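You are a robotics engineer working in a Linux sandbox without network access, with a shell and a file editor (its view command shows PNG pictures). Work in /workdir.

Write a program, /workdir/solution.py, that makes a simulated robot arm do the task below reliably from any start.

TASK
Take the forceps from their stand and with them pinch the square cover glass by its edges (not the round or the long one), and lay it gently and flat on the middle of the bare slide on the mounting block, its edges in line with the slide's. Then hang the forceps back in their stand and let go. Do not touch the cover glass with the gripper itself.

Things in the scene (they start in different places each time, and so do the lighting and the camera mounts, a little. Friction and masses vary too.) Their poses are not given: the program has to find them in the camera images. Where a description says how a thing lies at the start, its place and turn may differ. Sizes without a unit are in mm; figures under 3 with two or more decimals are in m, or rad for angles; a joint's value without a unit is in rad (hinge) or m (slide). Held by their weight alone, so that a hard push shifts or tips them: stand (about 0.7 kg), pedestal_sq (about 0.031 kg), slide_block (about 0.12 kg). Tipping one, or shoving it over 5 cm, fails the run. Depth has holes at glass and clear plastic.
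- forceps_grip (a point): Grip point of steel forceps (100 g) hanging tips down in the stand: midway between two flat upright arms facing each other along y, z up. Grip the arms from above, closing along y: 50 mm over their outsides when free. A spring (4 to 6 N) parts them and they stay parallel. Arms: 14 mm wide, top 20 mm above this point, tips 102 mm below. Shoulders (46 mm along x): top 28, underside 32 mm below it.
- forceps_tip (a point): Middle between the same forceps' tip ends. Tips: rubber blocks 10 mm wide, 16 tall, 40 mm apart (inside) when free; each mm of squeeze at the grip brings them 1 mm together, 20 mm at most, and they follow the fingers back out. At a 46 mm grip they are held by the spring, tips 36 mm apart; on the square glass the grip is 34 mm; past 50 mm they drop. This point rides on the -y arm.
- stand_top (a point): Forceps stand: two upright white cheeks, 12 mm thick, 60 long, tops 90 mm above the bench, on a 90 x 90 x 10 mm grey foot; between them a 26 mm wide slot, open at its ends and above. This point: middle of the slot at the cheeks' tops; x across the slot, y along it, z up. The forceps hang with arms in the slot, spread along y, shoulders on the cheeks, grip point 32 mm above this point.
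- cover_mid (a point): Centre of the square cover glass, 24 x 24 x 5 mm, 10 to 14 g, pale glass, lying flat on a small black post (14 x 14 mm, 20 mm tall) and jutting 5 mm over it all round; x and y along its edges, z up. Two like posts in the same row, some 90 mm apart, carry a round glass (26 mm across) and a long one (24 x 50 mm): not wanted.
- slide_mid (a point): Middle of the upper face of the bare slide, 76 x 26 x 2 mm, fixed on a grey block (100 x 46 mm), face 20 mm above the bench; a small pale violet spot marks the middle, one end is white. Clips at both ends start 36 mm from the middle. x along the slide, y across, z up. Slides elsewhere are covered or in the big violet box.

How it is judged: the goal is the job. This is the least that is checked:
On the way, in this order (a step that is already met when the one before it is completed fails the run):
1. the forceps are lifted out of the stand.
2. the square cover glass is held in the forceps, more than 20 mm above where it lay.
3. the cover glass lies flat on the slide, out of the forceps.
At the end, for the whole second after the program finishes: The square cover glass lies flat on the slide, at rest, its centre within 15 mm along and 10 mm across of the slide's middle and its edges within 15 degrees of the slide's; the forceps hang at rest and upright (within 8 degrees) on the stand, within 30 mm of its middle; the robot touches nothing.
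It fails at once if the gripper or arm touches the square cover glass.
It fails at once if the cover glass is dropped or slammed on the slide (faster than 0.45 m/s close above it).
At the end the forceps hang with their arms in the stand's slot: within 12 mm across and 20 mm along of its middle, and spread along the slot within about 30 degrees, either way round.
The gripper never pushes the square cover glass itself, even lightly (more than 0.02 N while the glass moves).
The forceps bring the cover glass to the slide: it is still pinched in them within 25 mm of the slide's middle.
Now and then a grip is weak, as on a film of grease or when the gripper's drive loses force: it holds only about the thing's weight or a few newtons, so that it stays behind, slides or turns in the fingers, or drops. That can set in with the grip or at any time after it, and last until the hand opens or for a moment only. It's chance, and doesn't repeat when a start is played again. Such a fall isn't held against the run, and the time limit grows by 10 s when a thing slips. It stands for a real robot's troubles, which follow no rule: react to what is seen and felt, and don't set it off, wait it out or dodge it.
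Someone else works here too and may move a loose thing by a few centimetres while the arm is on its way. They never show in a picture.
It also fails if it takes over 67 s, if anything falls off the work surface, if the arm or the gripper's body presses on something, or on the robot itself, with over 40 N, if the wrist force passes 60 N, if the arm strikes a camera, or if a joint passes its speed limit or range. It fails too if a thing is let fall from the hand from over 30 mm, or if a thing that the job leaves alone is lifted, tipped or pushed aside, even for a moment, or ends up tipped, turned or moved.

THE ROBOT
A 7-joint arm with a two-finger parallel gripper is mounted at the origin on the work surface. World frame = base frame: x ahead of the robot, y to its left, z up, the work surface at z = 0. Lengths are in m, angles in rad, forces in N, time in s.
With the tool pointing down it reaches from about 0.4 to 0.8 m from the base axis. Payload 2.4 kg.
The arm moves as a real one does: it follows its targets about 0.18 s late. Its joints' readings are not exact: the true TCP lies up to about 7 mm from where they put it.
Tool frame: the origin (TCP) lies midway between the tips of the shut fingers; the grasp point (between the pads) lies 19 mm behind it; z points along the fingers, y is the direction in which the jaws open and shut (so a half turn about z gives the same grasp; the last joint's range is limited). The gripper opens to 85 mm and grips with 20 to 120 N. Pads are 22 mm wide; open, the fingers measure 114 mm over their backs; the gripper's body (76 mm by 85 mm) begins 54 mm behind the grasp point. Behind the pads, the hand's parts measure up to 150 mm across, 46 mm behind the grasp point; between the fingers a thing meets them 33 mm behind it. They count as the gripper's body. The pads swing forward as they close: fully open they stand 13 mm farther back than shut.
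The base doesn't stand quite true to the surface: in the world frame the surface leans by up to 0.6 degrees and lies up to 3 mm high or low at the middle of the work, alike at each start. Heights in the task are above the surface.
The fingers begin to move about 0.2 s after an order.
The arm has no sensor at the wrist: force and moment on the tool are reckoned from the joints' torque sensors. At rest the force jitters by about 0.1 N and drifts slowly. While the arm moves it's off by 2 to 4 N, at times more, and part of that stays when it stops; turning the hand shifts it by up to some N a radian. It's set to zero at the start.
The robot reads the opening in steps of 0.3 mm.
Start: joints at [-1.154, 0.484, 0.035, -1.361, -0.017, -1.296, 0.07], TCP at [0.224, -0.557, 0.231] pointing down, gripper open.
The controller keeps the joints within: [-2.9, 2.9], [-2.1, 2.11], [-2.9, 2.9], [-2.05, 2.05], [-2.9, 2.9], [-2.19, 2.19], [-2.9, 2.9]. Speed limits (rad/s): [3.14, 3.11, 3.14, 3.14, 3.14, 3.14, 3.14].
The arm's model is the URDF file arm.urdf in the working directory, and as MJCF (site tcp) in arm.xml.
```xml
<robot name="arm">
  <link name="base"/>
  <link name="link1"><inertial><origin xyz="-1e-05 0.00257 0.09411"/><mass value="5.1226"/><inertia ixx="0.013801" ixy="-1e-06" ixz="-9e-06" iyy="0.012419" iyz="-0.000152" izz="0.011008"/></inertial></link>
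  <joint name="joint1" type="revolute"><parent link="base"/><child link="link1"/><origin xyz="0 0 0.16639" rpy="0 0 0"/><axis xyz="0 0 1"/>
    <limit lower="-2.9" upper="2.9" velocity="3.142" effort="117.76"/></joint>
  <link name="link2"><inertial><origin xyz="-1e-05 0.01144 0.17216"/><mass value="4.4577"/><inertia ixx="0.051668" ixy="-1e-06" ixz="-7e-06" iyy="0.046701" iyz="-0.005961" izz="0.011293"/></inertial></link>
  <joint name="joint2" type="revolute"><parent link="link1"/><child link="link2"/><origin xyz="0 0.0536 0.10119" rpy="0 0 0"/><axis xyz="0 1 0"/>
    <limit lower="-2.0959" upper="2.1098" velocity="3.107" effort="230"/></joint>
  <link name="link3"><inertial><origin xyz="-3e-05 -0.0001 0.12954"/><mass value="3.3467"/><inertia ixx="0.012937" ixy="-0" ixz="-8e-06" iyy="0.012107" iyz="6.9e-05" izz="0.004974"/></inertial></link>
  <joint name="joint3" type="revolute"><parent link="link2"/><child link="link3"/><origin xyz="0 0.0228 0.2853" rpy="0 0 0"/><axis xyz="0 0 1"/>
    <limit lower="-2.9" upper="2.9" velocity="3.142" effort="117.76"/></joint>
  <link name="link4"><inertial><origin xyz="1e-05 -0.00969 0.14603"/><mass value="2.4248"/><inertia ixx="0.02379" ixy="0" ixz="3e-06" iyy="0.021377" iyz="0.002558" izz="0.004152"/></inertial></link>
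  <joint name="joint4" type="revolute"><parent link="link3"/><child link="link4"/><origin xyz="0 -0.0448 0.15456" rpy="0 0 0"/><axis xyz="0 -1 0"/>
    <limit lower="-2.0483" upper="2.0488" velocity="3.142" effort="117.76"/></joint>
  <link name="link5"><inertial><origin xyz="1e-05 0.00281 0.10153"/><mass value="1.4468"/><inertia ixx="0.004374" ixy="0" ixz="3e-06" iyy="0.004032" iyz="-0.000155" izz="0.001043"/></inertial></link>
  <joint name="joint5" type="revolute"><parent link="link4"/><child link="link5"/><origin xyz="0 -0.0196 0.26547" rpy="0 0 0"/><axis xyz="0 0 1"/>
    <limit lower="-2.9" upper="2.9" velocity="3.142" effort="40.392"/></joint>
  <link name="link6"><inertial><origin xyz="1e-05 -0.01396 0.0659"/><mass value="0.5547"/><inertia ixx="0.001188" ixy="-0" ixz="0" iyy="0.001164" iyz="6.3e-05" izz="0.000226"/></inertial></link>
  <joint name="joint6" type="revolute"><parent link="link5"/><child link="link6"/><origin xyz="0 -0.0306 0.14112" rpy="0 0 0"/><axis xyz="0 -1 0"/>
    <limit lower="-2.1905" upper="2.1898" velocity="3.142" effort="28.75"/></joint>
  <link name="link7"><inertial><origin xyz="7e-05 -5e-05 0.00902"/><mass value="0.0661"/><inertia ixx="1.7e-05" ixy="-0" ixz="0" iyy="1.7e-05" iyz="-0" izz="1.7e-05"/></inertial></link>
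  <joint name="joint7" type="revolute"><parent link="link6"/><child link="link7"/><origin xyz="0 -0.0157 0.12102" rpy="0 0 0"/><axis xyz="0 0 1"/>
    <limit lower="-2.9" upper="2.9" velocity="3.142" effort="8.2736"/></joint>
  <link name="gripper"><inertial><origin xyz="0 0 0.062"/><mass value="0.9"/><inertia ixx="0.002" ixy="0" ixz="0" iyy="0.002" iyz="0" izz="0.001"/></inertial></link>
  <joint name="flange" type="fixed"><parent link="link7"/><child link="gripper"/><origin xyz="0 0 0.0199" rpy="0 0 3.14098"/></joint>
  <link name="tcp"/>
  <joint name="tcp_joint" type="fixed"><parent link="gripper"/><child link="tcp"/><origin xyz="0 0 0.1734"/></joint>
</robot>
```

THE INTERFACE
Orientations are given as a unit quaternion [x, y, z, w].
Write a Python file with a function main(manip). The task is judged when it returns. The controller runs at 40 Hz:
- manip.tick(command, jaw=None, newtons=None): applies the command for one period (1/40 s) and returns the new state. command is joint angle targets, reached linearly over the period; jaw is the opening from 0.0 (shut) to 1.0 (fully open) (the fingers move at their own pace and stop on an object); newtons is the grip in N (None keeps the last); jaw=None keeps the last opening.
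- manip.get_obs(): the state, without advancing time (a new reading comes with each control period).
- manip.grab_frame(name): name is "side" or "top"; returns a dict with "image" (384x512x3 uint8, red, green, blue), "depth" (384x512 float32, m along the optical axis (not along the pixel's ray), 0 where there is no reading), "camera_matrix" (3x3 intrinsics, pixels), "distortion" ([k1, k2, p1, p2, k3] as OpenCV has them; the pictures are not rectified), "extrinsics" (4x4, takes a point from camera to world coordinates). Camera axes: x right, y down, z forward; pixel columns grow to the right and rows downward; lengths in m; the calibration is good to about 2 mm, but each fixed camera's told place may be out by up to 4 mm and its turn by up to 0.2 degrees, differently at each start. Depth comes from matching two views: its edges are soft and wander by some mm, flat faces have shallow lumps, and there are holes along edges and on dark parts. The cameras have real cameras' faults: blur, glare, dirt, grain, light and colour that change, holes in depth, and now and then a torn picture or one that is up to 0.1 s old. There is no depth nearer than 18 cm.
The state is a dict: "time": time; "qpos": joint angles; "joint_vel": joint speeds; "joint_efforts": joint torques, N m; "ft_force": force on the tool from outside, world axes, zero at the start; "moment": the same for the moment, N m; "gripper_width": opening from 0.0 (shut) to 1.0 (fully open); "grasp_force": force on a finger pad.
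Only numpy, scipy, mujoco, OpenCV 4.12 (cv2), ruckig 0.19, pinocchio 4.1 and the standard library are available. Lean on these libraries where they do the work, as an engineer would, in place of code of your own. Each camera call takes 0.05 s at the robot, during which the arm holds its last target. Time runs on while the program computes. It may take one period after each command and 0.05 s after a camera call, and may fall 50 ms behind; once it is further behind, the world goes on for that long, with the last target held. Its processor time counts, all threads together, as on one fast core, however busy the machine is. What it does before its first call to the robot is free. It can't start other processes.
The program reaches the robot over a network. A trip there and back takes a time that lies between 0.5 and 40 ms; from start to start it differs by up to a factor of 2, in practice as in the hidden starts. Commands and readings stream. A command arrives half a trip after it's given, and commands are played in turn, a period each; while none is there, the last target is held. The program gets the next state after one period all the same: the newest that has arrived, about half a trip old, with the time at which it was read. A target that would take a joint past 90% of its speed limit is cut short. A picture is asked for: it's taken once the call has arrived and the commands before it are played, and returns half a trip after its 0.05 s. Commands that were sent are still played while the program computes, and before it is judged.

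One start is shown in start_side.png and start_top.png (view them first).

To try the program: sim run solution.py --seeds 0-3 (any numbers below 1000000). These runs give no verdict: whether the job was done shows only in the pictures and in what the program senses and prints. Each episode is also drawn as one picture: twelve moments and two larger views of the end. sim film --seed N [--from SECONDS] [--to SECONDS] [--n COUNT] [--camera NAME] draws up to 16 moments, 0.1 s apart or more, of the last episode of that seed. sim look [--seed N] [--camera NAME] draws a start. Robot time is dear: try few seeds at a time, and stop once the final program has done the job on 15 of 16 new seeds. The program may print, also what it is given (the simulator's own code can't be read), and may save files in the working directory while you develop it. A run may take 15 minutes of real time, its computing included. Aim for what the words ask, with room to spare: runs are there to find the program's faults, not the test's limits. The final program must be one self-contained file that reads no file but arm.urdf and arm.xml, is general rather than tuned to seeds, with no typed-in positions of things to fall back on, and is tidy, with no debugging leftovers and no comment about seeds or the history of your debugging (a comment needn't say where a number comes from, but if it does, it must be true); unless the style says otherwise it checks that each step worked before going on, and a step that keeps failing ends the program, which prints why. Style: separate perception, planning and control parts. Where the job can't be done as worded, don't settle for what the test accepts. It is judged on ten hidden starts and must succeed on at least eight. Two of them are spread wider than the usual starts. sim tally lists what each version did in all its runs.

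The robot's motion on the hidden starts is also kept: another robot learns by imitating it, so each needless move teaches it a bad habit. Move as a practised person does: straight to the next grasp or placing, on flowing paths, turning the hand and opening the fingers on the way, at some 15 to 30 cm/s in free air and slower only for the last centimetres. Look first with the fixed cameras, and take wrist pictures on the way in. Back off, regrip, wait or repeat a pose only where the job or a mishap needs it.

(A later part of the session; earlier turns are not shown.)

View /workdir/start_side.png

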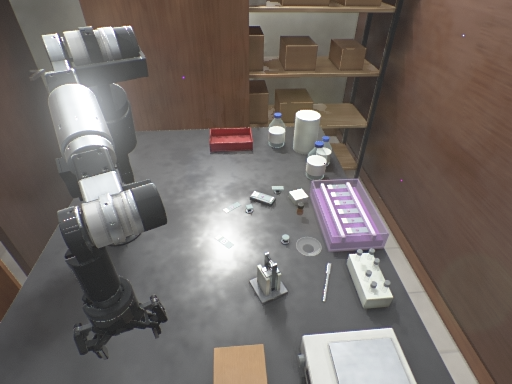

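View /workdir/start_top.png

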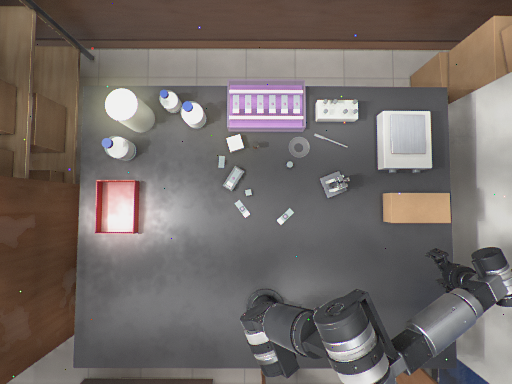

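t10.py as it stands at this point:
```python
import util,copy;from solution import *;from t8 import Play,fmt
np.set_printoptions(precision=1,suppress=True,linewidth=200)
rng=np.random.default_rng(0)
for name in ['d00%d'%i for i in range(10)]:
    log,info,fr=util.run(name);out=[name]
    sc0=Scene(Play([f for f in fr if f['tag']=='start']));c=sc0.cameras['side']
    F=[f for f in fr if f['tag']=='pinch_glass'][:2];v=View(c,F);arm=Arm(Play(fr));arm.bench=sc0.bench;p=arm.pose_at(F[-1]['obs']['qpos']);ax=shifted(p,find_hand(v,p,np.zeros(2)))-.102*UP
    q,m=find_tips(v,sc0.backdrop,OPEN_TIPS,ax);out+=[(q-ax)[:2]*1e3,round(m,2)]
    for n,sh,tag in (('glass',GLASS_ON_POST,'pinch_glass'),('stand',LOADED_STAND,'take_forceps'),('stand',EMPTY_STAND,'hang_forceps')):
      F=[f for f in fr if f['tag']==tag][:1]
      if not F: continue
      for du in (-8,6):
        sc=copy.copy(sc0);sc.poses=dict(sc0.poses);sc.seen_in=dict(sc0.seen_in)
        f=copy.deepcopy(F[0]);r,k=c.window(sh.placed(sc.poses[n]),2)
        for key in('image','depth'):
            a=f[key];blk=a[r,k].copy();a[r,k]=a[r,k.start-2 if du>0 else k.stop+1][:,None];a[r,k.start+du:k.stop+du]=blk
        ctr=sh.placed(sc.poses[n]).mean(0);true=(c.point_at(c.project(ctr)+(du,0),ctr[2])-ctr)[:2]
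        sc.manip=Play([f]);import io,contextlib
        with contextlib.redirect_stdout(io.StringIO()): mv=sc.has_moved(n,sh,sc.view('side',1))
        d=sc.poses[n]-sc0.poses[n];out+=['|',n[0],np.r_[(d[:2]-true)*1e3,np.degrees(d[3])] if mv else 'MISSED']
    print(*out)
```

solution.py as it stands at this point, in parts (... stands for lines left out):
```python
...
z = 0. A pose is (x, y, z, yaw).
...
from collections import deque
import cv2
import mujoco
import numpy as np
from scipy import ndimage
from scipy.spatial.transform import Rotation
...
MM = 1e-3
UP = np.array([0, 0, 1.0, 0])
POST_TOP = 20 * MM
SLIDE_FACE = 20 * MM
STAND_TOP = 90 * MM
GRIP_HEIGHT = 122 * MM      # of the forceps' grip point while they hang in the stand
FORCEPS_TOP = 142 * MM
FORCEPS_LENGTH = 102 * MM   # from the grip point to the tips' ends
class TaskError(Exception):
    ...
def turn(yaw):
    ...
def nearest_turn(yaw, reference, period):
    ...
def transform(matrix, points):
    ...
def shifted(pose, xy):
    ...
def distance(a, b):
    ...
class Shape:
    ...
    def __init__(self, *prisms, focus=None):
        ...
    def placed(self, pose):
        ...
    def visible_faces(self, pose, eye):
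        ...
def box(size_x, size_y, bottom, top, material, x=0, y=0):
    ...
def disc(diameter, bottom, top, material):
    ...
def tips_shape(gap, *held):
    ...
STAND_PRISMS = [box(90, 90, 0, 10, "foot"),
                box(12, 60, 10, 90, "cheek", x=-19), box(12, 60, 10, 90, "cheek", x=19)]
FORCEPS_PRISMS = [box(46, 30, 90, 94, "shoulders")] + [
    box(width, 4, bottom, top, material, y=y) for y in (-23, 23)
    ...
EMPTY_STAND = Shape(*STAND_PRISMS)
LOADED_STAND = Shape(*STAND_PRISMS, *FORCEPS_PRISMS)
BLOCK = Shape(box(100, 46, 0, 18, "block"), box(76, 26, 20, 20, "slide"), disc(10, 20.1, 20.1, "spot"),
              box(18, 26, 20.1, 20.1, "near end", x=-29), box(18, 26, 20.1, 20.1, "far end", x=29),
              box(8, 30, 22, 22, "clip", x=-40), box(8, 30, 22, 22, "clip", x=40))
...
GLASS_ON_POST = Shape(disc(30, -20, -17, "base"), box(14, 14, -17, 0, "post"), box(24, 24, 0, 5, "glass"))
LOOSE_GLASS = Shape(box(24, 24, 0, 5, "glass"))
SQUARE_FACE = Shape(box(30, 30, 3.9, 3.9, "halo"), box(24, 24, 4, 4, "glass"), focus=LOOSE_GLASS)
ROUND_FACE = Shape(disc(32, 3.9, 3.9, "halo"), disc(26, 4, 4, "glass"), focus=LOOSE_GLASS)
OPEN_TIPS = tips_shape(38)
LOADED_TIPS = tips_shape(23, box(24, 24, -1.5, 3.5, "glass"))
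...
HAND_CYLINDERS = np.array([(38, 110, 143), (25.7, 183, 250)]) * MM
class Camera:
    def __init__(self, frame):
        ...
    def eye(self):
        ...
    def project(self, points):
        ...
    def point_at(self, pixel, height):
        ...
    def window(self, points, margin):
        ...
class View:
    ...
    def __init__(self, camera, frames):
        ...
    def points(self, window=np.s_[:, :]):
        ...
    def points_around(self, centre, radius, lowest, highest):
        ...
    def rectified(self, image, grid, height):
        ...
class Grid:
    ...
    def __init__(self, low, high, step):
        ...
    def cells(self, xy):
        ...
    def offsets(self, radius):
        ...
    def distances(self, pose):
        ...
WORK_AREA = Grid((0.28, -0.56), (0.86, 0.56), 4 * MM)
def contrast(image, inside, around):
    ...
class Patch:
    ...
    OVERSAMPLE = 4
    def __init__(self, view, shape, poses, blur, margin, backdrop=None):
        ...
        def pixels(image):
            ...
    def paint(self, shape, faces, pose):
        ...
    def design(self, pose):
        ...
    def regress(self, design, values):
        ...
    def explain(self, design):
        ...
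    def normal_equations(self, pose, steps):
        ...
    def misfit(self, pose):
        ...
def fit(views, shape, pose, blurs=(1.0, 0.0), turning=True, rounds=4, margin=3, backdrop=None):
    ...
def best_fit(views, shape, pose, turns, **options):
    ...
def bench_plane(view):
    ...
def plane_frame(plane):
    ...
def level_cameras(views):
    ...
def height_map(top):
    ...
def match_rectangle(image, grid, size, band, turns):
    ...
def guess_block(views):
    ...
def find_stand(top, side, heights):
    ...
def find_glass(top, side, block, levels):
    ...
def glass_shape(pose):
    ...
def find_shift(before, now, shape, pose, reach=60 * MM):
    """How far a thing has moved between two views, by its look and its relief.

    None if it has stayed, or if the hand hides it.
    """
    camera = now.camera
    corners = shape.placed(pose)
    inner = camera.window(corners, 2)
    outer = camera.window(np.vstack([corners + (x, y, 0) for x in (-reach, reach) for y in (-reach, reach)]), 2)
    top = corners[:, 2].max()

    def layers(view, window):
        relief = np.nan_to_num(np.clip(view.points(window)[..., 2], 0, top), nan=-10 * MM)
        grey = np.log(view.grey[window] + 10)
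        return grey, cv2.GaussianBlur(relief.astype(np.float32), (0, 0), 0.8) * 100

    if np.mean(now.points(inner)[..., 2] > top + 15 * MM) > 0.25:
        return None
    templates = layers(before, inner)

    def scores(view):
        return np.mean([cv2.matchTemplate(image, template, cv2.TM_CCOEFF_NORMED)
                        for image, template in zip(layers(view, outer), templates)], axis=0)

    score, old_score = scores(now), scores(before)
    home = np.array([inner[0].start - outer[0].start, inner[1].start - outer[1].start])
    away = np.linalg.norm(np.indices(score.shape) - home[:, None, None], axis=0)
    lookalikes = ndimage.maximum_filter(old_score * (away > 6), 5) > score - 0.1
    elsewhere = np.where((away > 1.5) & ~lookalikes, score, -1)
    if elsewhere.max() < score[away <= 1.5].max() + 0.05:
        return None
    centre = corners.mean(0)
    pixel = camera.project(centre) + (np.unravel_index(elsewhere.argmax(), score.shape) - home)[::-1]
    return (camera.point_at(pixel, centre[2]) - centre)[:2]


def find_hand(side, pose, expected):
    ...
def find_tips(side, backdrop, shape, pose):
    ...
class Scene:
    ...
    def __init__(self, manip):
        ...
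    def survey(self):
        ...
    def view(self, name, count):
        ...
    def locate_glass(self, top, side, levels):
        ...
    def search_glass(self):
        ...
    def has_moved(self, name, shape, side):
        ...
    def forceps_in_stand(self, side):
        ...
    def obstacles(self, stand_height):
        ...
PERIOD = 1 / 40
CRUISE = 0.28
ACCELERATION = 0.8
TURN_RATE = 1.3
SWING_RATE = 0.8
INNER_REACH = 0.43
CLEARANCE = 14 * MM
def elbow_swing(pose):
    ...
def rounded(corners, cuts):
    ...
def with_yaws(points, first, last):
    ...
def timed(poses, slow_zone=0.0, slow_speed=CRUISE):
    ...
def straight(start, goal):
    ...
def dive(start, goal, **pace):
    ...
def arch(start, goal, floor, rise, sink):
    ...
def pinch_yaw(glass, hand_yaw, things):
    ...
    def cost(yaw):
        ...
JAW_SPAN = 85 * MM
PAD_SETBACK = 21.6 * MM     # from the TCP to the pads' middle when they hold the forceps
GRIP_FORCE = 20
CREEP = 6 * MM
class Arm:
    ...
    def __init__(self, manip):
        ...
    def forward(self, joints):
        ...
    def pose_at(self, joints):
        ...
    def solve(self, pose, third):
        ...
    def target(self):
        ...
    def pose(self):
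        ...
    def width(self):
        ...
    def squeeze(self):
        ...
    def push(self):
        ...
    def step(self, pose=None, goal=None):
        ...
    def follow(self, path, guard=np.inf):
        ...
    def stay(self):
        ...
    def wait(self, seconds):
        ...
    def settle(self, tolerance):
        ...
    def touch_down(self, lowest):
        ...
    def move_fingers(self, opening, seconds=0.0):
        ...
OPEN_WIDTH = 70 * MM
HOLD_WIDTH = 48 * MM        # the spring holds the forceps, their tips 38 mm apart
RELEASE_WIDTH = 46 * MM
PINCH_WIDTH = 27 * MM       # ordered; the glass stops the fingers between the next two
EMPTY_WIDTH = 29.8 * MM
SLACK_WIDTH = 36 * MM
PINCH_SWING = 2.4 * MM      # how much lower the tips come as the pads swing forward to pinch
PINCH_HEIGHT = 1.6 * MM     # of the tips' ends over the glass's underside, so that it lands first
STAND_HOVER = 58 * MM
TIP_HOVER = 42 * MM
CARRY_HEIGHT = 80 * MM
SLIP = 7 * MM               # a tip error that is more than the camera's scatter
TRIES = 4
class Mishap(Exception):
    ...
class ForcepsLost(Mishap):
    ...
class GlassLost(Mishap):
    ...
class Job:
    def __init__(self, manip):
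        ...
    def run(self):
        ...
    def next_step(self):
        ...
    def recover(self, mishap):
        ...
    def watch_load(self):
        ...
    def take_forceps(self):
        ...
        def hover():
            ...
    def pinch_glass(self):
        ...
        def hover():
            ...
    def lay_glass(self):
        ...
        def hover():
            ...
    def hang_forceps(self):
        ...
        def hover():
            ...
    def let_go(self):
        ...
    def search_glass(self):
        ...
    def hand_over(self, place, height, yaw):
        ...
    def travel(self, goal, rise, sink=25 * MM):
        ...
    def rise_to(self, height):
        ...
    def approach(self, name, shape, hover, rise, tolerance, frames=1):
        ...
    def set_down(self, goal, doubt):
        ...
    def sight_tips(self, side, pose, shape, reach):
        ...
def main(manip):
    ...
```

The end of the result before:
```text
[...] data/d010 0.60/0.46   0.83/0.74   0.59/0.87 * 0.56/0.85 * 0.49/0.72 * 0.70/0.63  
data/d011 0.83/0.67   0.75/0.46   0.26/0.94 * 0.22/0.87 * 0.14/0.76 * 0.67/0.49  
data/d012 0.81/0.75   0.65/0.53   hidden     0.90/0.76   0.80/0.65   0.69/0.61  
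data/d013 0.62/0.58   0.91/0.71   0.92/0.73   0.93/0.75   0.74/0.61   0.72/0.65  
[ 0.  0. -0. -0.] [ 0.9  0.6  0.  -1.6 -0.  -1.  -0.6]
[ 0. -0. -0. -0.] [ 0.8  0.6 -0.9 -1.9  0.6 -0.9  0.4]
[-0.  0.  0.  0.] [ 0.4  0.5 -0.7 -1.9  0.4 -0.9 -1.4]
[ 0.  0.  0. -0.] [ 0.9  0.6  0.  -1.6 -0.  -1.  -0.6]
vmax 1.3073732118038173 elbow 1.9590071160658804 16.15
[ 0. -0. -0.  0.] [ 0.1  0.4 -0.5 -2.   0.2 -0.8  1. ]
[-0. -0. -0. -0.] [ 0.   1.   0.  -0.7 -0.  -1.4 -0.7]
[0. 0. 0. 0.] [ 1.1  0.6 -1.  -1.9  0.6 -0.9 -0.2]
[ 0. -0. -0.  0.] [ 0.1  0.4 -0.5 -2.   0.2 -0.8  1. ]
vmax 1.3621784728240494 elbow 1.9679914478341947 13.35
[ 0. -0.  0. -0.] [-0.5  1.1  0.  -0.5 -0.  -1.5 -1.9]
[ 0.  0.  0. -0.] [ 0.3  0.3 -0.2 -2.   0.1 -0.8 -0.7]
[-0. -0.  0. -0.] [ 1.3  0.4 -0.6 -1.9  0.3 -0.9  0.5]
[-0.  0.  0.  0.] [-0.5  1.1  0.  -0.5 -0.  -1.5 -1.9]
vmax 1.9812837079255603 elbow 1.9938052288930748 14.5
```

```bash
cd /workdir; python3 - <<'E'
s=open('solution.py').read()
def rep(a,b):
    global s
    assert s.count(a)==1,a
    s=s.replace(a,b)
rep('''    lookalikes = ndimage.maximum_filter(old_score * (away > 6), 5) > score - 0.1
''','''    old_peaks = (old_score == ndimage.maximum_filter(old_score, 9)) & (old_score > 0.55) & (away > 6)
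    lookalikes = ndimage.maximum_filter(old_peaks, 7)
''')
rep("score[away <= 1.5].max() + 0.05","score[away <= 1.5].max() + 0.1")
open('solution.py','w').write(s)
E
OPENBLAS_NUM_THREADS=1 python3 t11.py | head -14;  OPENBLAS_NUM_THREADS=1 python3 t10.py | cut -c1-200; sed -n '/^class Scene/,$p' solution.py; awk 'length>120' solution.py; wc -l solution.py
```

```text
data/d000 0.90/0.74   0.68/0.82   0.92/0.78   0.83/0.72   0.83/0.72   0.57/0.54  
data/d001 0.70/0.60   0.80/0.86   0.10/0.76 * 0.14/0.90 * 0.15/0.90 * 0.69/0.59  
data/d002 0.81/0.65   0.88/0.67   0.97/0.80   0.87/0.72   0.87/0.72   0.74/0.68  
data/d003 0.74/0.71   0.75/0.51   0.96/0.81   0.95/0.84   0.95/0.84   0.79/0.73  
data/d004 0.88/0.75   0.79/0.59   0.43/0.88 * 0.39/0.88 * 0.43/0.89 * 0.69/0.57  
data/d005 0.64/0.50   0.87/0.76   0.57/0.87 * 0.52/0.84 * 0.57/0.85 *
data/d006 0.77/0.67   0.90/0.72   0.93/0.86   0.92/0.83   0.92/0.83   0.66/0.57  
data/d007 0.80/0.66   0.85/0.60   0.98/0.85   0.06/0.76 * 0.08/0.89 * 0.66/0.59  
data/d008 0.68/0.64   0.85/0.61   0.94/0.79   0.96/0.80   0.96/0.80   0.77/0.70  
data/d009 0.95/0.83   0.85/0.67   0.97/0.80   0.87/0.74   0.87/0.74   0.79/0.71  
data/d010 0.60/0.46   0.83/0.74   0.59/0.87 * 0.56/0.85 * 0.49/0.72 * 0.70/0.63  
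data/d011 0.83/0.67   0.75/0.46   0.26/0.94 * 0.22/0.87 * 0.14/0.76 * 0.67/0.49  
data/d012 0.81/0.75   0.65/0.53   hidden     0.90/0.76   0.80/0.65   0.69/0.61  
data/d013 0.62/0.58   0.91/0.71   0.92/0.73   0.93/0.75   0.74/0.61   0.72/0.65  
d000 [-1.7 -2.8] 0.23 | g [0.2 0.8 0. ] | g [-0.3  0.9  0. ] | s [0.2 0.4 0. ] | s [0.1 0.7 0. ] | s [1.3 1.3 0. ] | s [0.2 1.6 0. ]
d001 [ 0.2 -0.4] 0.49 | g [0.8 0.3 0. ] | g [0.3 0.6 0. ] | s [1. 1. 0.] | s [-0.1  1.   0. ] | s [0.7 1.  0. ] | s [-0.8  1.3  0. ]
d002 [-1.7 -1. ] 0.22 | g [-0.4  0.5  0. ] | g [-0.6  0.5  0. ] | s [0.1 0.2 0. ] | s [-0.3  1.6  0. ] | s [-1.2 -0.5  0. ] | s [-2.4 -0.3  0. ]
d003 [-0.9 -0.9] 0.1 | g [ 0.3 -0.3  0. ] | g [ 0.1 -0.2  0. ] | s [ 0.5 -0.7  0. ] | s [-0.2 -0.8  0. ] | s [ 1.7 -0.6  0. ] | s [ 0.2 -0.6  0. ]
d004 [-1.4  4.2] 0.13 | g [1.  0.8 0. ] | g [0.7 0.7 0. ] | s [1.2 0.8 0. ] | s [0.9 1.3 0. ] | s [1.9 1.4 0. ] | s [1.3 1.6 0. ]
d005 [1. 3.] 0.18 | g [0.2 1.2 0. ] | g [0.4 1.4 0. ] | s [ 0.6 -0.4  0. ] | s [0.1 0.  0. ]
d006 [-0.8 -1.6] 0.5 | g [-0.2  1.1  0. ] | g [-0.3  1.2  0. ] | s [ 0.3 -0.5  0. ] | s [ 0.7 -0.3  0. ] | s [1.2 0.1 0. ] | s [ 1. -0.  0.]
d007 [-2.  -2.3] 0.17 | g [-0.4 -0.9  0. ] | g [-0.6 -0.8  0. ] | s [-0.2 -1.6  0. ] | s [-1.1 -1.4  0. ] | s [ 0.6 -1.6  0. ] | s [-0.3 -1.5  0. ]
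d008 [-0.8 -2.1] 0.15 | g [-1.2 -0.2  0. ] | g [-1.5 -0.3  0. ] | s [ 0.6 -0.9  0. ] | s [-0.2 -0.9  0. ] | s [ 1.7 -0.3  0. ] | s [ 0.4 -0.3  0. ]
d009 [1.  1.3] 0.27 | g [-0.1  0.3  0. ] | g [-0.5  0.3  0. ] | s [-0.9 -3.5  0. ] | s [-1.2 -3.4  0. ] | s [-0.7 -1.6  0. ] | s [-1.7 -1.8  0. ]
class Scene:
    """What the cameras know of the stand, the glass and the block."""

    def __init__(self, manip):
        self.manip = manip
        for tries_left in (2, 1, 0):
            try:
                self.survey()
                break
            except TaskError:
                if not tries_left:
                    raise

    def survey(self):
        self.cameras = {}
        top, side = self.view("top", 4), self.view("side", 3)
        self.bench = level_cameras([top, side])

        guess = guess_block([top, side])
        from_top, from_side = (fit([view], BLOCK, guess, blurs=(1.5, 0.7, 0))[0] for view in (top, side))
        if distance(from_top, from_side) < 15 * MM:     # bring the cameras to agree
            top.camera.pose[:2, 3] += (from_side - from_top)[:2] / 2
            side.camera.pose[:2, 3] -= (from_side - from_top)[:2] / 2
            block = (from_top + from_side) / 2
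        else:
            block = from_top

        self.heights = height_map(top)
        self.poses = {"block": block, "stand": find_stand(top, side, self.heights)}
        self.seen_in = dict.fromkeys(self.poses, side)
        self.backdrop = side
        self.heights[WORK_AREA.distances(self.poses["stand"]) < 55 * MM] = 0
        self.locate_glass(top, side, [POST_TOP])
        self.post = self.poses["glass"].copy()

    def view(self, name, count):
        frames = [self.manip.grab_frame(name) for _ in range(count)]
        if name not in self.cameras:
            self.cameras[name] = Camera(frames[0])
        return View(self.cameras[name], frames)

    def locate_glass(self, top, side, levels):
        pose = find_glass(top, side, self.poses["block"], levels)
        from_side, misfit = fit([side], glass_shape(pose), pose, blurs=(0.5, 0), turning=False)
        if misfit < 0.6 and distance(from_side, pose) < 4 * MM:
            pose = (pose + from_side) / 2
        self.poses["glass"], self.seen_in["glass"] = pose, side

    def search_glass(self):
        """Find a glass that has been lost, on its post or on the bench."""
        top, self.backdrop = self.view("top", 4), self.view("side", 3)
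        self.locate_glass(top, self.backdrop, [0, POST_TOP])

    def has_moved(self, name, shape, side):
        """Check that a thing is still in its place; if it isn't, find it anew."""
        if find_shift(self.seen_in[name], side, shape, self.poses[name]) is None:
            return False
        side = self.view("side", 3)
        shift = find_shift(self.seen_in[name], side, shape, self.poses[name])
        if shift is None:
            return False
        pose = shifted(self.poses[name], shift)
        refined, misfit = fit([side], shape, pose, blurs=(0.5, 0), turning=False)
        turned, misfit_turned = best_fit([side], shape, refined, (-12, 12))
        if misfit_turned < 0.75 * misfit:
            refined = turned
        if distance(refined, pose) < 8 * MM:
            pose = refined
        print(f"The {name} has been moved by {distance(pose, self.poses[name]) / MM:.0f} mm.")
        self.poses[name], self.seen_in[name] = pose, side
        return True

    def forceps_in_stand(self, side):
        """Whether the forceps' arms rise from the stand. The hand must be clear above them."""
        return len(side.points_around(self.poses["stand"][:3], 36 * MM, STAND_TOP + 12 * MM, FORCEPS_TOP)) >= 6

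    def obstacles(self, stand_height):
        """The height to clear over each cell of the work area, allowing for the tips' spread."""
        heights = ndimage.maximum_filter(np.minimum(self.heights, 160 * MM), 17)
        return np.maximum(heights, stand_height * (WORK_AREA.distances(self.poses["stand"]) < 68 * MM))


# ==========================================================================================
# Planning: paths of the point between the pads, one pose per control period
# ==========================================================================================

PERIOD = 1 / 40
CRUISE = 0.28
ACCELERATION = 0.8
TURN_RATE = 1.3
SWING_RATE = 0.8
INNER_REACH = 0.43
CLEARANCE = 14 * MM


def elbow_swing(pose):
    """Near the base the elbow can't fold far enough unless it swings out sideways (joint 3)."""
    return -np.clip(24 * (INNER_REACH - np.hypot(*pose[:2])), 0, 1.3)


def rounded(corners, cuts):
    """Evenly spaced points on a polyline; each inner corner is cut (before, after) by a curve."""
    points = [corners[0]]
    t = np.linspace(0, 1, 24)[:, None]
    for i, cut in enumerate(cuts, 1):
        ends = []
        for j, length in zip((i - 1, i + 1), cut):
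            leg = corners[j] - corners[i]
            share = 1 if j in (0, len(corners) - 1) else 0.5
            ends.append(corners[i] + leg * min(share, length / max(np.linalg.norm(leg), 1e-9)))
        points.extend((1 - t) ** 2 * ends[0] + 2 * t * (1 - t) * corners[i] + t ** 2 * ends[1])
    points = np.array([*points, corners[-1]])
    along = np.r_[0, np.cumsum(np.linalg.norm(np.diff(points, axis=0), axis=1))]
    even = np.linspace(0, along[-1], int(along[-1] / MM) + 20)
    return np.array([np.interp(even, along, column) for column in points.T]).T


def with_yaws(points, first, last):
    """Turn the hand while it travels across, not while it rises or sinks."""
    across = np.r_[0, np.cumsum(np.linalg.norm(np.diff(points[:, :2], axis=0), axis=1) + 1e-8)]
    across /= across[-1]
    return np.c_[points, first + (last - first) * across * across * (3 - 2 * across)]


def timed(poses, slow_zone=0.0, slow_speed=CRUISE):
    """Sample a path in time, slowing for bends, the hand's turn, the elbow and the last stretch."""
    steps = np.diff(poses, axis=0)
    lengths = np.maximum(np.linalg.norm(steps[:, :3], axis=1), 1e-7)
    left = np.cumsum(lengths[::-1])[::-1] - lengths / 2
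    bend = np.linalg.norm(np.gradient(steps[:, :3] / lengths[:, None], axis=0), axis=1) / lengths
    ramp = 2 * ACCELERATION * (lengths.sum() - left)
    squared = np.minimum.reduce([np.where(left < slow_zone, slow_speed, CRUISE) ** 2,
                                 1.5 * ACCELERATION / (bend + 1e-6),
                                 (TURN_RATE * lengths / (np.abs(steps[:, 3]) + 1e-9)) ** 2,
                                 ramp, 2 * ACCELERATION * left])
    squared = np.minimum.accumulate(squared - ramp) + ramp
    squared = np.minimum.accumulate((squared + ramp)[::-1])[::-1] - ramp
    times = np.r_[0, np.cumsum(lengths / np.sqrt(np.maximum(squared, 1e-14)))]
    times *= max(1, (elbow_swing(poses[0]) - elbow_swing(poses[-1])) / (0.7 * SWING_RATE) / times[-1])
    ticks = np.arange(-1, times[-1] / PERIOD + 2) * PERIOD
    samples = np.array([np.interp(ticks, times, column) for column in poses.T]).T
    return np.vstack([ndimage.uniform_filter1d(samples, 5, axis=0, mode="nearest"), poses[-1]])


def straight(start, goal):
    return timed(np.linspace(start, goal, 40))


def dive(start, goal, **pace):
    """Descend to the goal, taking up a small sideways error in the first third."""
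    corners = np.array([start[:3], (*goal[:2], (2 * start[2] + goal[2]) / 3), goal[:3]])
    return timed(with_yaws(rounded(corners, [(10 * MM, 8 * MM)]), start[3], goal[3]), **pace)


def arch(start, goal, floor, rise, sink):
    """Rise, travel and sink onto the goal in one sweep that keeps over the floor map."""
    heights = np.array([start[2] + rise, goal[2] + sink])
    for _ in range(10):
        corners = np.array([start[:3], (*start[:2], heights[0]), (*goal[:2], heights[1]), goal[:3]])
        points = rounded(corners, [(25 * MM, 50 * MM), (50 * MM, 25 * MM)])
        gone = np.linalg.norm(points[:, :2] - start[:2], axis=1)
        to_go = np.linalg.norm(points[:, :2] - goal[:2], axis=1)
        share = gone / np.maximum(gone + to_go, 1e-9)
        reach = np.linalg.norm(points[:, :2], axis=1)
        bulge = max(0, min(INNER_REACH, reach[0], reach[-1]) - reach.min())
        points[:, :2] *= (1 + 4 * share * (1 - share) * bulge / reach)[:, None]
        lack = (floor[WORK_AREA.cells(points[:, :2])] - points[:, 2]) * (np.minimum(gone, to_go) > 2 * MM)
        worst = lack.argmax()
        if lack[worst] <= 0:
            break
        blame = np.array([1 - share[worst], share[worst]])
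        heights += (lack[worst] + MM) * blame / (blame @ blame)
    return timed(with_yaws(points, start[3], goal[3]))


def pinch_yaw(glass, hand_yaw, things):
    """Of the two ways to pinch the glass, the nearer, unless that crowds one of the things.

    things are (pose, how far each tip must keep from it).
    """
    def cost(yaw):
        tips = glass[:2] + np.outer([-1, 1], turn(yaw)[:2, 1]) * 22 * MM
        crowding = sum(max(0, room - distance(tip, pose)) for tip in tips for pose, room in things)
        return abs(yaw) + 0.3 * abs(yaw - hand_yaw) + crowding / (5 * MM)

    first = nearest_turn(glass[3], 0, np.pi / 2)
    return min((first, first - np.copysign(np.pi / 2, first)), key=cost)


# ==========================================================================================
# Control
# ==========================================================================================

JAW_SPAN = 85 * MM
PAD_SETBACK = 21.6 * MM     # from the TCP to the pads' middle when they hold the forceps
GRIP_FORCE = 20
CREEP = 6 * MM


class Arm:
    """Moves the point between the pads, the tool pointing down, and works the fingers."""

    def __init__(self, manip):
        self.manip = manip
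        self.model = mujoco.MjModel.from_xml_path("arm.xml")
        self.data = mujoco.MjData(self.model)
        self.site = self.model.site("tcp").id
        self.bench = np.eye(4)
        self.state = manip.get_obs()
        self.history = deque([self.state], maxlen=8)
        self.joints = np.array(self.state["qpos"], float)
        self.upright, self.swing_rate = self.joints[2], 0.0
        self.opening = JAW_SPAN
        self.watch = None   # called every period; raises if the load is lost

    def forward(self, joints):
        self.data.qpos[:] = joints
        mujoco.mj_kinematics(self.model, self.data)
        return self.data.site_xpos[self.site], self.data.site_xmat[self.site].reshape(3, 3)

    def pose_at(self, joints):
        tcp, axes = self.forward(joints)
        point = (tcp - PAD_SETBACK * axes[:, 2] - self.bench[:3, 3]) @ self.bench[:3, :3]
        return np.array([*point, np.arctan2(axes[1, 0], axes[0, 0])])

    def solve(self, pose, third):
        """Joints for a pose near the present target, with the third joint's angle given."""
        axes = self.bench[:3, :3] @ turn(pose[3]) @ np.diag([1, -1, -1])
        tcp = transform(self.bench, pose[:3]) + PAD_SETBACK * axes[:, 2]
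        joints = self.joints.copy()
        jacobian = np.zeros((7, 7))
        jacobian[6, 2] = 1
        for _ in range(3):
            now, now_axes = self.forward(joints)
            mujoco.mj_comPos(self.model, self.data)
            mujoco.mj_jacSite(self.model, self.data, jacobian[:3], jacobian[3:6], self.site)
            error = np.r_[tcp - now, np.cross(now_axes.T, axes.T).sum(0) / 2, third - joints[2]]
            joints += np.linalg.solve(jacobian.T @ jacobian + 1e-6 * np.eye(7), jacobian.T @ error)
        if (np.abs(joints) > np.abs(self.model.jnt_range).min(1) - 0.003).any():
            raise TaskError("a place is out of the arm's reach")
        return joints

    @property
    def target(self):
        return self.pose_at(self.joints)

    @property
    def pose(self):
        return self.pose_at(self.manip.get_obs()["qpos"])

    @property
    def width(self):
        return self.state["gripper_width"] * JAW_SPAN

    @property
    def squeeze(self):
        """The pad force, proof against a moment's dip."""
        return max(state["grasp_force"] for state in list(self.history)[-4:])

    @property
    def push(self):
        """The latest rise of the upward force; the reading drifts too much to use its level."""
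        forces = [state["ft_force"][2] for state in self.history]
        return forces[-1] - np.mean(forces[:3])

    def step(self, pose=None, goal=None):
        """One control period: go to a pose on the way to a goal, or hold still."""
        if pose is not None:
            swing = min(elbow_swing(pose), 0 if goal is None else elbow_swing(goal))
            wanted = np.clip(5 * (self.upright + swing - self.joints[2]), -SWING_RATE, SWING_RATE)
            self.swing_rate += np.clip(wanted - self.swing_rate, -0.1, 0.1)
            self.joints = self.solve(pose, self.joints[2] + self.swing_rate * PERIOD)
        self.state = self.manip.tick(self.joints, jaw=self.opening / JAW_SPAN, newtons=GRIP_FORCE)
        self.history.append(self.state)
        if self.watch:
            self.watch()

    def follow(self, path, guard=np.inf):
        """Run along a path; stops and returns False if the hand meets more force than guard."""
        for pose in path:
            self.step(pose, path[-1])
            if self.push > guard:
                self.stay()
                return False
        return True

    def stay(self):
        """Draw the target, which runs ahead, back to the hand's height."""
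        pose = self.target
        pose[2] = self.pose[2]
        self.step(pose)

    def wait(self, seconds):
        for _ in range(round(seconds / PERIOD)):
            self.step()

    def settle(self, tolerance):
        for _ in range(20):
            if np.linalg.norm((self.pose - self.target)[:3]) < tolerance:
                break
            self.step()

    def touch_down(self, lowest):
        """Creep down until something bears the load; returns whether anything did."""
        pose = self.target
        while pose[2] > lowest:
            pose[2] -= CREEP * PERIOD
            self.step(pose)
            if self.push > 1.5 and self.pose[2] - pose[2] < 2 * MM:
                self.stay()
                return True
        return False

    def move_fingers(self, opening, seconds=0.0):
        """Take the fingers to an opening, no faster than in the given time, until they rest."""
        for self.opening in np.linspace(self.width, opening, round(seconds / PERIOD) + 2)[1:]:
            self.step()
        self.wait(0.25 if seconds == 0 else 0.15)
        for _ in range(30):
            before = self.width
            self.step()
            if abs(self.width - before) < 0.2 * MM:
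                break


# ==========================================================================================
# The job
# ==========================================================================================

OPEN_WIDTH = 70 * MM
HOLD_WIDTH = 48 * MM        # the spring holds the forceps, their tips 38 mm apart
RELEASE_WIDTH = 46 * MM
PINCH_WIDTH = 27 * MM       # ordered; the glass stops the fingers between the next two
EMPTY_WIDTH = 29.8 * MM
SLACK_WIDTH = 36 * MM
PINCH_SWING = 2.4 * MM      # how much lower the tips come as the pads swing forward to pinch
PINCH_HEIGHT = 1.6 * MM     # of the tips' ends over the glass's underside, so that it lands first
STAND_HOVER = 58 * MM
TIP_HOVER = 42 * MM
CARRY_HEIGHT = 80 * MM
SLIP = 7 * MM               # a tip error that is more than the camera's scatter
TRIES = 4


class Mishap(Exception):
    """Something went wrong that may be put right."""


class ForcepsLost(Mishap):
    pass


class GlassLost(Mishap):
    pass


class Job:
    def __init__(self, manip):
        self.arm = Arm(manip)
        self.scene = Scene(manip)
        self.arm.bench = self.scene.bench
        self.arm.watch = self.watch_load
        self.hand_error = np.zeros(2)   # where the hand is seen, less where the joints put it
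        self.tip_error = np.zeros(3)    # where the tips are, less where they should be, in the hand
        self.grip = None                # the stand's pose and the hand's when the forceps were taken
        self.hover_height = 0.0         # where the last descent began
        self.slip_seen = None           # the tips' error that last called for a fresh grip
        self.lost_at = None             # where the glass went missing
        self.regrip = self.pinching = self.laid = False

    def run(self):
        mishap = None
        for _ in range(TRIES + 1):
            try:
                if mishap is not None:
                    self.recover(mishap)
                while self.grip is not None or not self.laid:
                    self.next_step()()
                return
            except Mishap as error:
                mishap = error
                print(f"Mishap: {mishap}.")
        raise TaskError(f"too many mishaps; at the last, {mishap}")

    def next_step(self):
        if self.grip is None:
            return self.take_forceps
        if self.pinching:
            return self.lay_glass
        if self.laid or self.regrip:
            return self.hang_forceps
        return self.pinch_glass if self.lost_at is None else self.search_glass

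    def recover(self, mishap):
        """Get into a state from which the next step can start."""
        if isinstance(mishap, ForcepsLost):
            self.let_go()
        elif isinstance(mishap, GlassLost):
            self.regrip = self.arm.width > SLACK_WIDTH
            self.pinching, self.lost_at = False, self.arm.pose
            self.arm.move_fingers(HOLD_WIDTH)
        else:
            self.rise_to(self.hover_height)

    def watch_load(self):
        if self.grip is not None and self.arm.squeeze < 1.0:
            raise ForcepsLost("the forceps are no longer between the fingers")
        if self.pinching and not EMPTY_WIDTH < self.arm.width < SLACK_WIDTH:
            raise GlassLost("the cover glass is not pinched between the tips")

    # ---- the steps

    def take_forceps(self):
        arm, scene = self.arm, self.scene

        def hover():
            stand = scene.poses["stand"]
            yaw = nearest_turn(stand[3], 0, np.pi)
            return np.array([*(stand[:2] - self.hand_error), GRIP_HEIGHT + STAND_HOVER, yaw])

        arm.opening = OPEN_WIDTH
        side, _ = self.approach("stand", LOADED_STAND, hover, 0, 10 * MM)
        if not (scene.forceps_in_stand(side) or scene.forceps_in_stand(scene.view("side", 3))):
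            raise TaskError("the forceps are not in their stand")
        grip = hover() - STAND_HOVER * UP
        if not arm.follow(dive(arm.target, grip, slow_zone=8 * MM, slow_speed=0.06), guard=12):
            raise Mishap("the hand met something over the forceps")
        arm.move_fingers(HOLD_WIDTH, 0.2)
        self.grip, self.regrip = (scene.poses["stand"], grip), False
        self.tip_error[:] = 0

    def pinch_glass(self):
        arm, scene = self.arm, self.scene
        things = [(scene.poses["stand"], 55 * MM)]
        if scene.poses["glass"][2] < POST_TOP / 2:
            things.append((scene.post, 25 * MM))
        yaw = pinch_yaw(scene.poses["glass"], arm.target[3], things)

        def hover():
            return self.hand_over(scene.poses["glass"], POST_TOP + TIP_HOVER, yaw)

        shape = glass_shape(scene.poses["glass"])
        side, pose = self.approach("glass", shape, hover, 25 * MM, 2 * MM, frames=3)
        scene.has_moved("block", BLOCK, side)
        sighting = self.sight_tips(side, pose, OPEN_TIPS, FORCEPS_LENGTH)
        if sighting is not None:
            error, shift = sighting
            if abs(error[0]) < 1.5 * SLIP and -0.8 * SLIP < error[2] < 1.2 * SLIP:
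                self.tip_error[0] = error[0]
                self.hand_error += shift / 2    # the wrist and the tips are equally good witnesses
            elif self.slip_seen is None or np.linalg.norm(error - self.slip_seen) > SLIP / 2:
                # The same error again after a fresh grip would be a trick of the light.
                self.tip_error, self.slip_seen, self.regrip = error.copy(), error, True
                raise Mishap("the forceps have slipped in the fingers")

        glass = scene.poses["glass"]
        goal = self.hand_over(glass, glass[2] + PINCH_HEIGHT + PINCH_SWING, yaw)
        if not arm.follow(dive(arm.target, goal, slow_zone=8 * MM, slow_speed=0.04), guard=6):
            self.regrip, self.lost_at = True, glass
            raise Mishap("the tips met something beside the glass")
        arm.move_fingers(PINCH_WIDTH, 0.35)
        self.pinching = True

    def lay_glass(self):
        arm, scene = self.arm, self.scene
        hand_yaw = arm.target[3]

        def hover():
            block = scene.poses["block"]
            yaw = nearest_turn(block[3], 0.6 * hand_yaw, np.pi / 2)
            return self.hand_over(block, SLIDE_FACE + PINCH_HEIGHT + PINCH_SWING + TIP_HOVER, yaw)

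        lift = max(CARRY_HEIGHT + FORCEPS_LENGTH - arm.target[2], 0)
        side, pose = self.approach("block", BLOCK, hover, lift, 4 * MM)
        sighting = self.sight_tips(side, pose, LOADED_TIPS, FORCEPS_LENGTH + PINCH_SWING)
        doubt = 2 * MM
        if sighting is not None and np.linalg.norm(sighting[0] - self.tip_error) > SLIP:
            self.tip_error, doubt = np.minimum(sighting[0], (np.inf, 0, 0)), SLIP
        self.set_down(hover() - TIP_HOVER * UP, doubt)
        if scene.has_moved("block", BLOCK, scene.view("side", 1)):
            raise Mishap("the slide is not under the glass")
        self.pinching, self.laid = False, True
        arm.move_fingers(RELEASE_WIDTH)
        if arm.width < SLACK_WIDTH:
            raise TaskError("the tips did not let go of the cover glass")

    def hang_forceps(self):
        lift = STAND_TOP + CLEARANCE - (GRIP_HEIGHT - FORCEPS_LENGTH)

        def hover():
            taken_from, grip = self.grip
            pose = grip + self.scene.poses["stand"] - taken_from + lift * UP
            if np.linalg.norm(self.tip_error) > 0.8 * SLIP:
                pose[:3] -= turn(pose[3]) @ (self.tip_error * (0.7, 0, 1))
            return pose

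        self.approach("stand", EMPTY_STAND, hover, 25 * MM, 10 * MM)
        self.set_down(hover() - (lift - MM) * UP, max(1.5 * MM, min(abs(self.tip_error[2]), SLIP)))
        self.let_go()

    def let_go(self):
        """Open the hand, raise it clear, and see that the forceps hang in the stand."""
        self.grip, self.pinching = None, False
        self.arm.move_fingers(OPEN_WIDTH)
        self.rise_to(GRIP_HEIGHT + STAND_HOVER)
        self.arm.settle(5 * MM)
        if not self.scene.forceps_in_stand(self.scene.view("side", 3)):
            raise TaskError("the forceps have fallen and are not in their stand")

    def search_glass(self):
        """Take the arm out of the top camera's way and look for the glass."""
        scene = self.scene
        y = self.lost_at[1]
        aside = max(y + 0.22, 0.2) if y < 0.15 else min(y - 0.3, -0.2)
        self.travel(np.array([INNER_REACH, aside, FORCEPS_TOP + FORCEPS_LENGTH, 0]), TIP_HOVER, 0)
        self.arm.settle(10 * MM)
        before = scene.poses["glass"]
        try:
            scene.search_glass()
        except TaskError:
            self.hang_forceps()
            raise
        if np.linalg.norm((scene.poses["glass"] - before)[:3]) < 3 * MM:
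            self.tip_error[2] += 1.5 * MM   # it lies untouched, so the tips may have closed over it
        self.lost_at = None

    # ---- moves and looks that the steps share

    def hand_over(self, place, height, yaw):
        """The hand's pose that puts the tips over a place."""
        point = np.r_[place[:2] - self.hand_error, height + FORCEPS_LENGTH] - turn(yaw) @ self.tip_error
        return np.r_[point, yaw]

    def travel(self, goal, rise, sink=25 * MM):
        if self.grip is None:
            floor = self.scene.obstacles(FORCEPS_TOP) + 15 * MM
        else:
            floor = self.scene.obstacles(STAND_TOP) + FORCEPS_LENGTH - min(self.tip_error[2], 0)
        self.arm.follow(arch(self.arm.target, goal, floor + CLEARANCE, rise, sink))

    def rise_to(self, height):
        start = self.arm.target
        if start[2] < height - MM:
            self.arm.follow(straight(start, np.array([*start[:2], height, start[3]])))

    def approach(self, name, shape, hover, rise, tolerance, frames=1):
        """Go to hover() over a thing, following it if it has been moved: (side view, hand's pose)."""
        if distance(self.arm.target, hover()) > 8 * MM:
            self.travel(hover(), rise)
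        else:
            self.arm.follow(straight(self.arm.target, hover()))
        for _ in range(TRIES):
            self.arm.settle(tolerance)
            side = self.scene.view("side", frames)
            pose = self.arm.pose
            self.hand_error = find_hand(side, pose, self.hand_error)
            if not self.scene.has_moved(name, shape, side):
                self.hover_height = self.arm.target[2]
                return side, pose
            self.travel(hover(), 0, 0)
        raise TaskError(f"the {name} does not stay in one place")

    def set_down(self, goal, doubt):
        """Lower the load until it rests; the goal's height may be out by doubt."""
        arm = self.arm
        if arm.follow(dive(arm.target, goal + doubt * UP, slow_zone=7 * MM, slow_speed=0.03), guard=7):
            if not arm.touch_down(goal[2] - doubt - 2 * MM):
                print("No touch was felt: the forceps seem to have given way in a weak grip.")
        elif arm.pose[2] > goal[2] + doubt + 2 * SLIP:
            raise Mishap("the forceps met something on their way down")

    def sight_tips(self, side, pose, shape, reach):
        """The tips' error in the hand as the side camera sees it, or None if it can't make them out.

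        The fingers centre the forceps, so an error along the line of sight is put down to height.
        The shift over the bench that would look the same is returned with it.
        """
        axis = shifted(pose, self.hand_error) - reach * UP
        seen, misfit = find_tips(side, self.scene.backdrop, shape, axis)
        if misfit > 0.6:
            return None
        sight = axis[:3] - side.camera.eye
        sideways, along = np.linalg.solve(np.c_[turn(pose[3])[:2, 0], sight[:2]], (seen - axis)[:2])
        return np.array([sideways, 0, -along * sight[2]]), along * sight[:2]


def main(manip):
    try:
        Job(manip).run()
    except TaskError as error:
        print(f"Stopped: {error}.")
    else:
        print("Done: the cover glass was set down on the slide and the forceps hang in their stand.")
1132 solution.py
```

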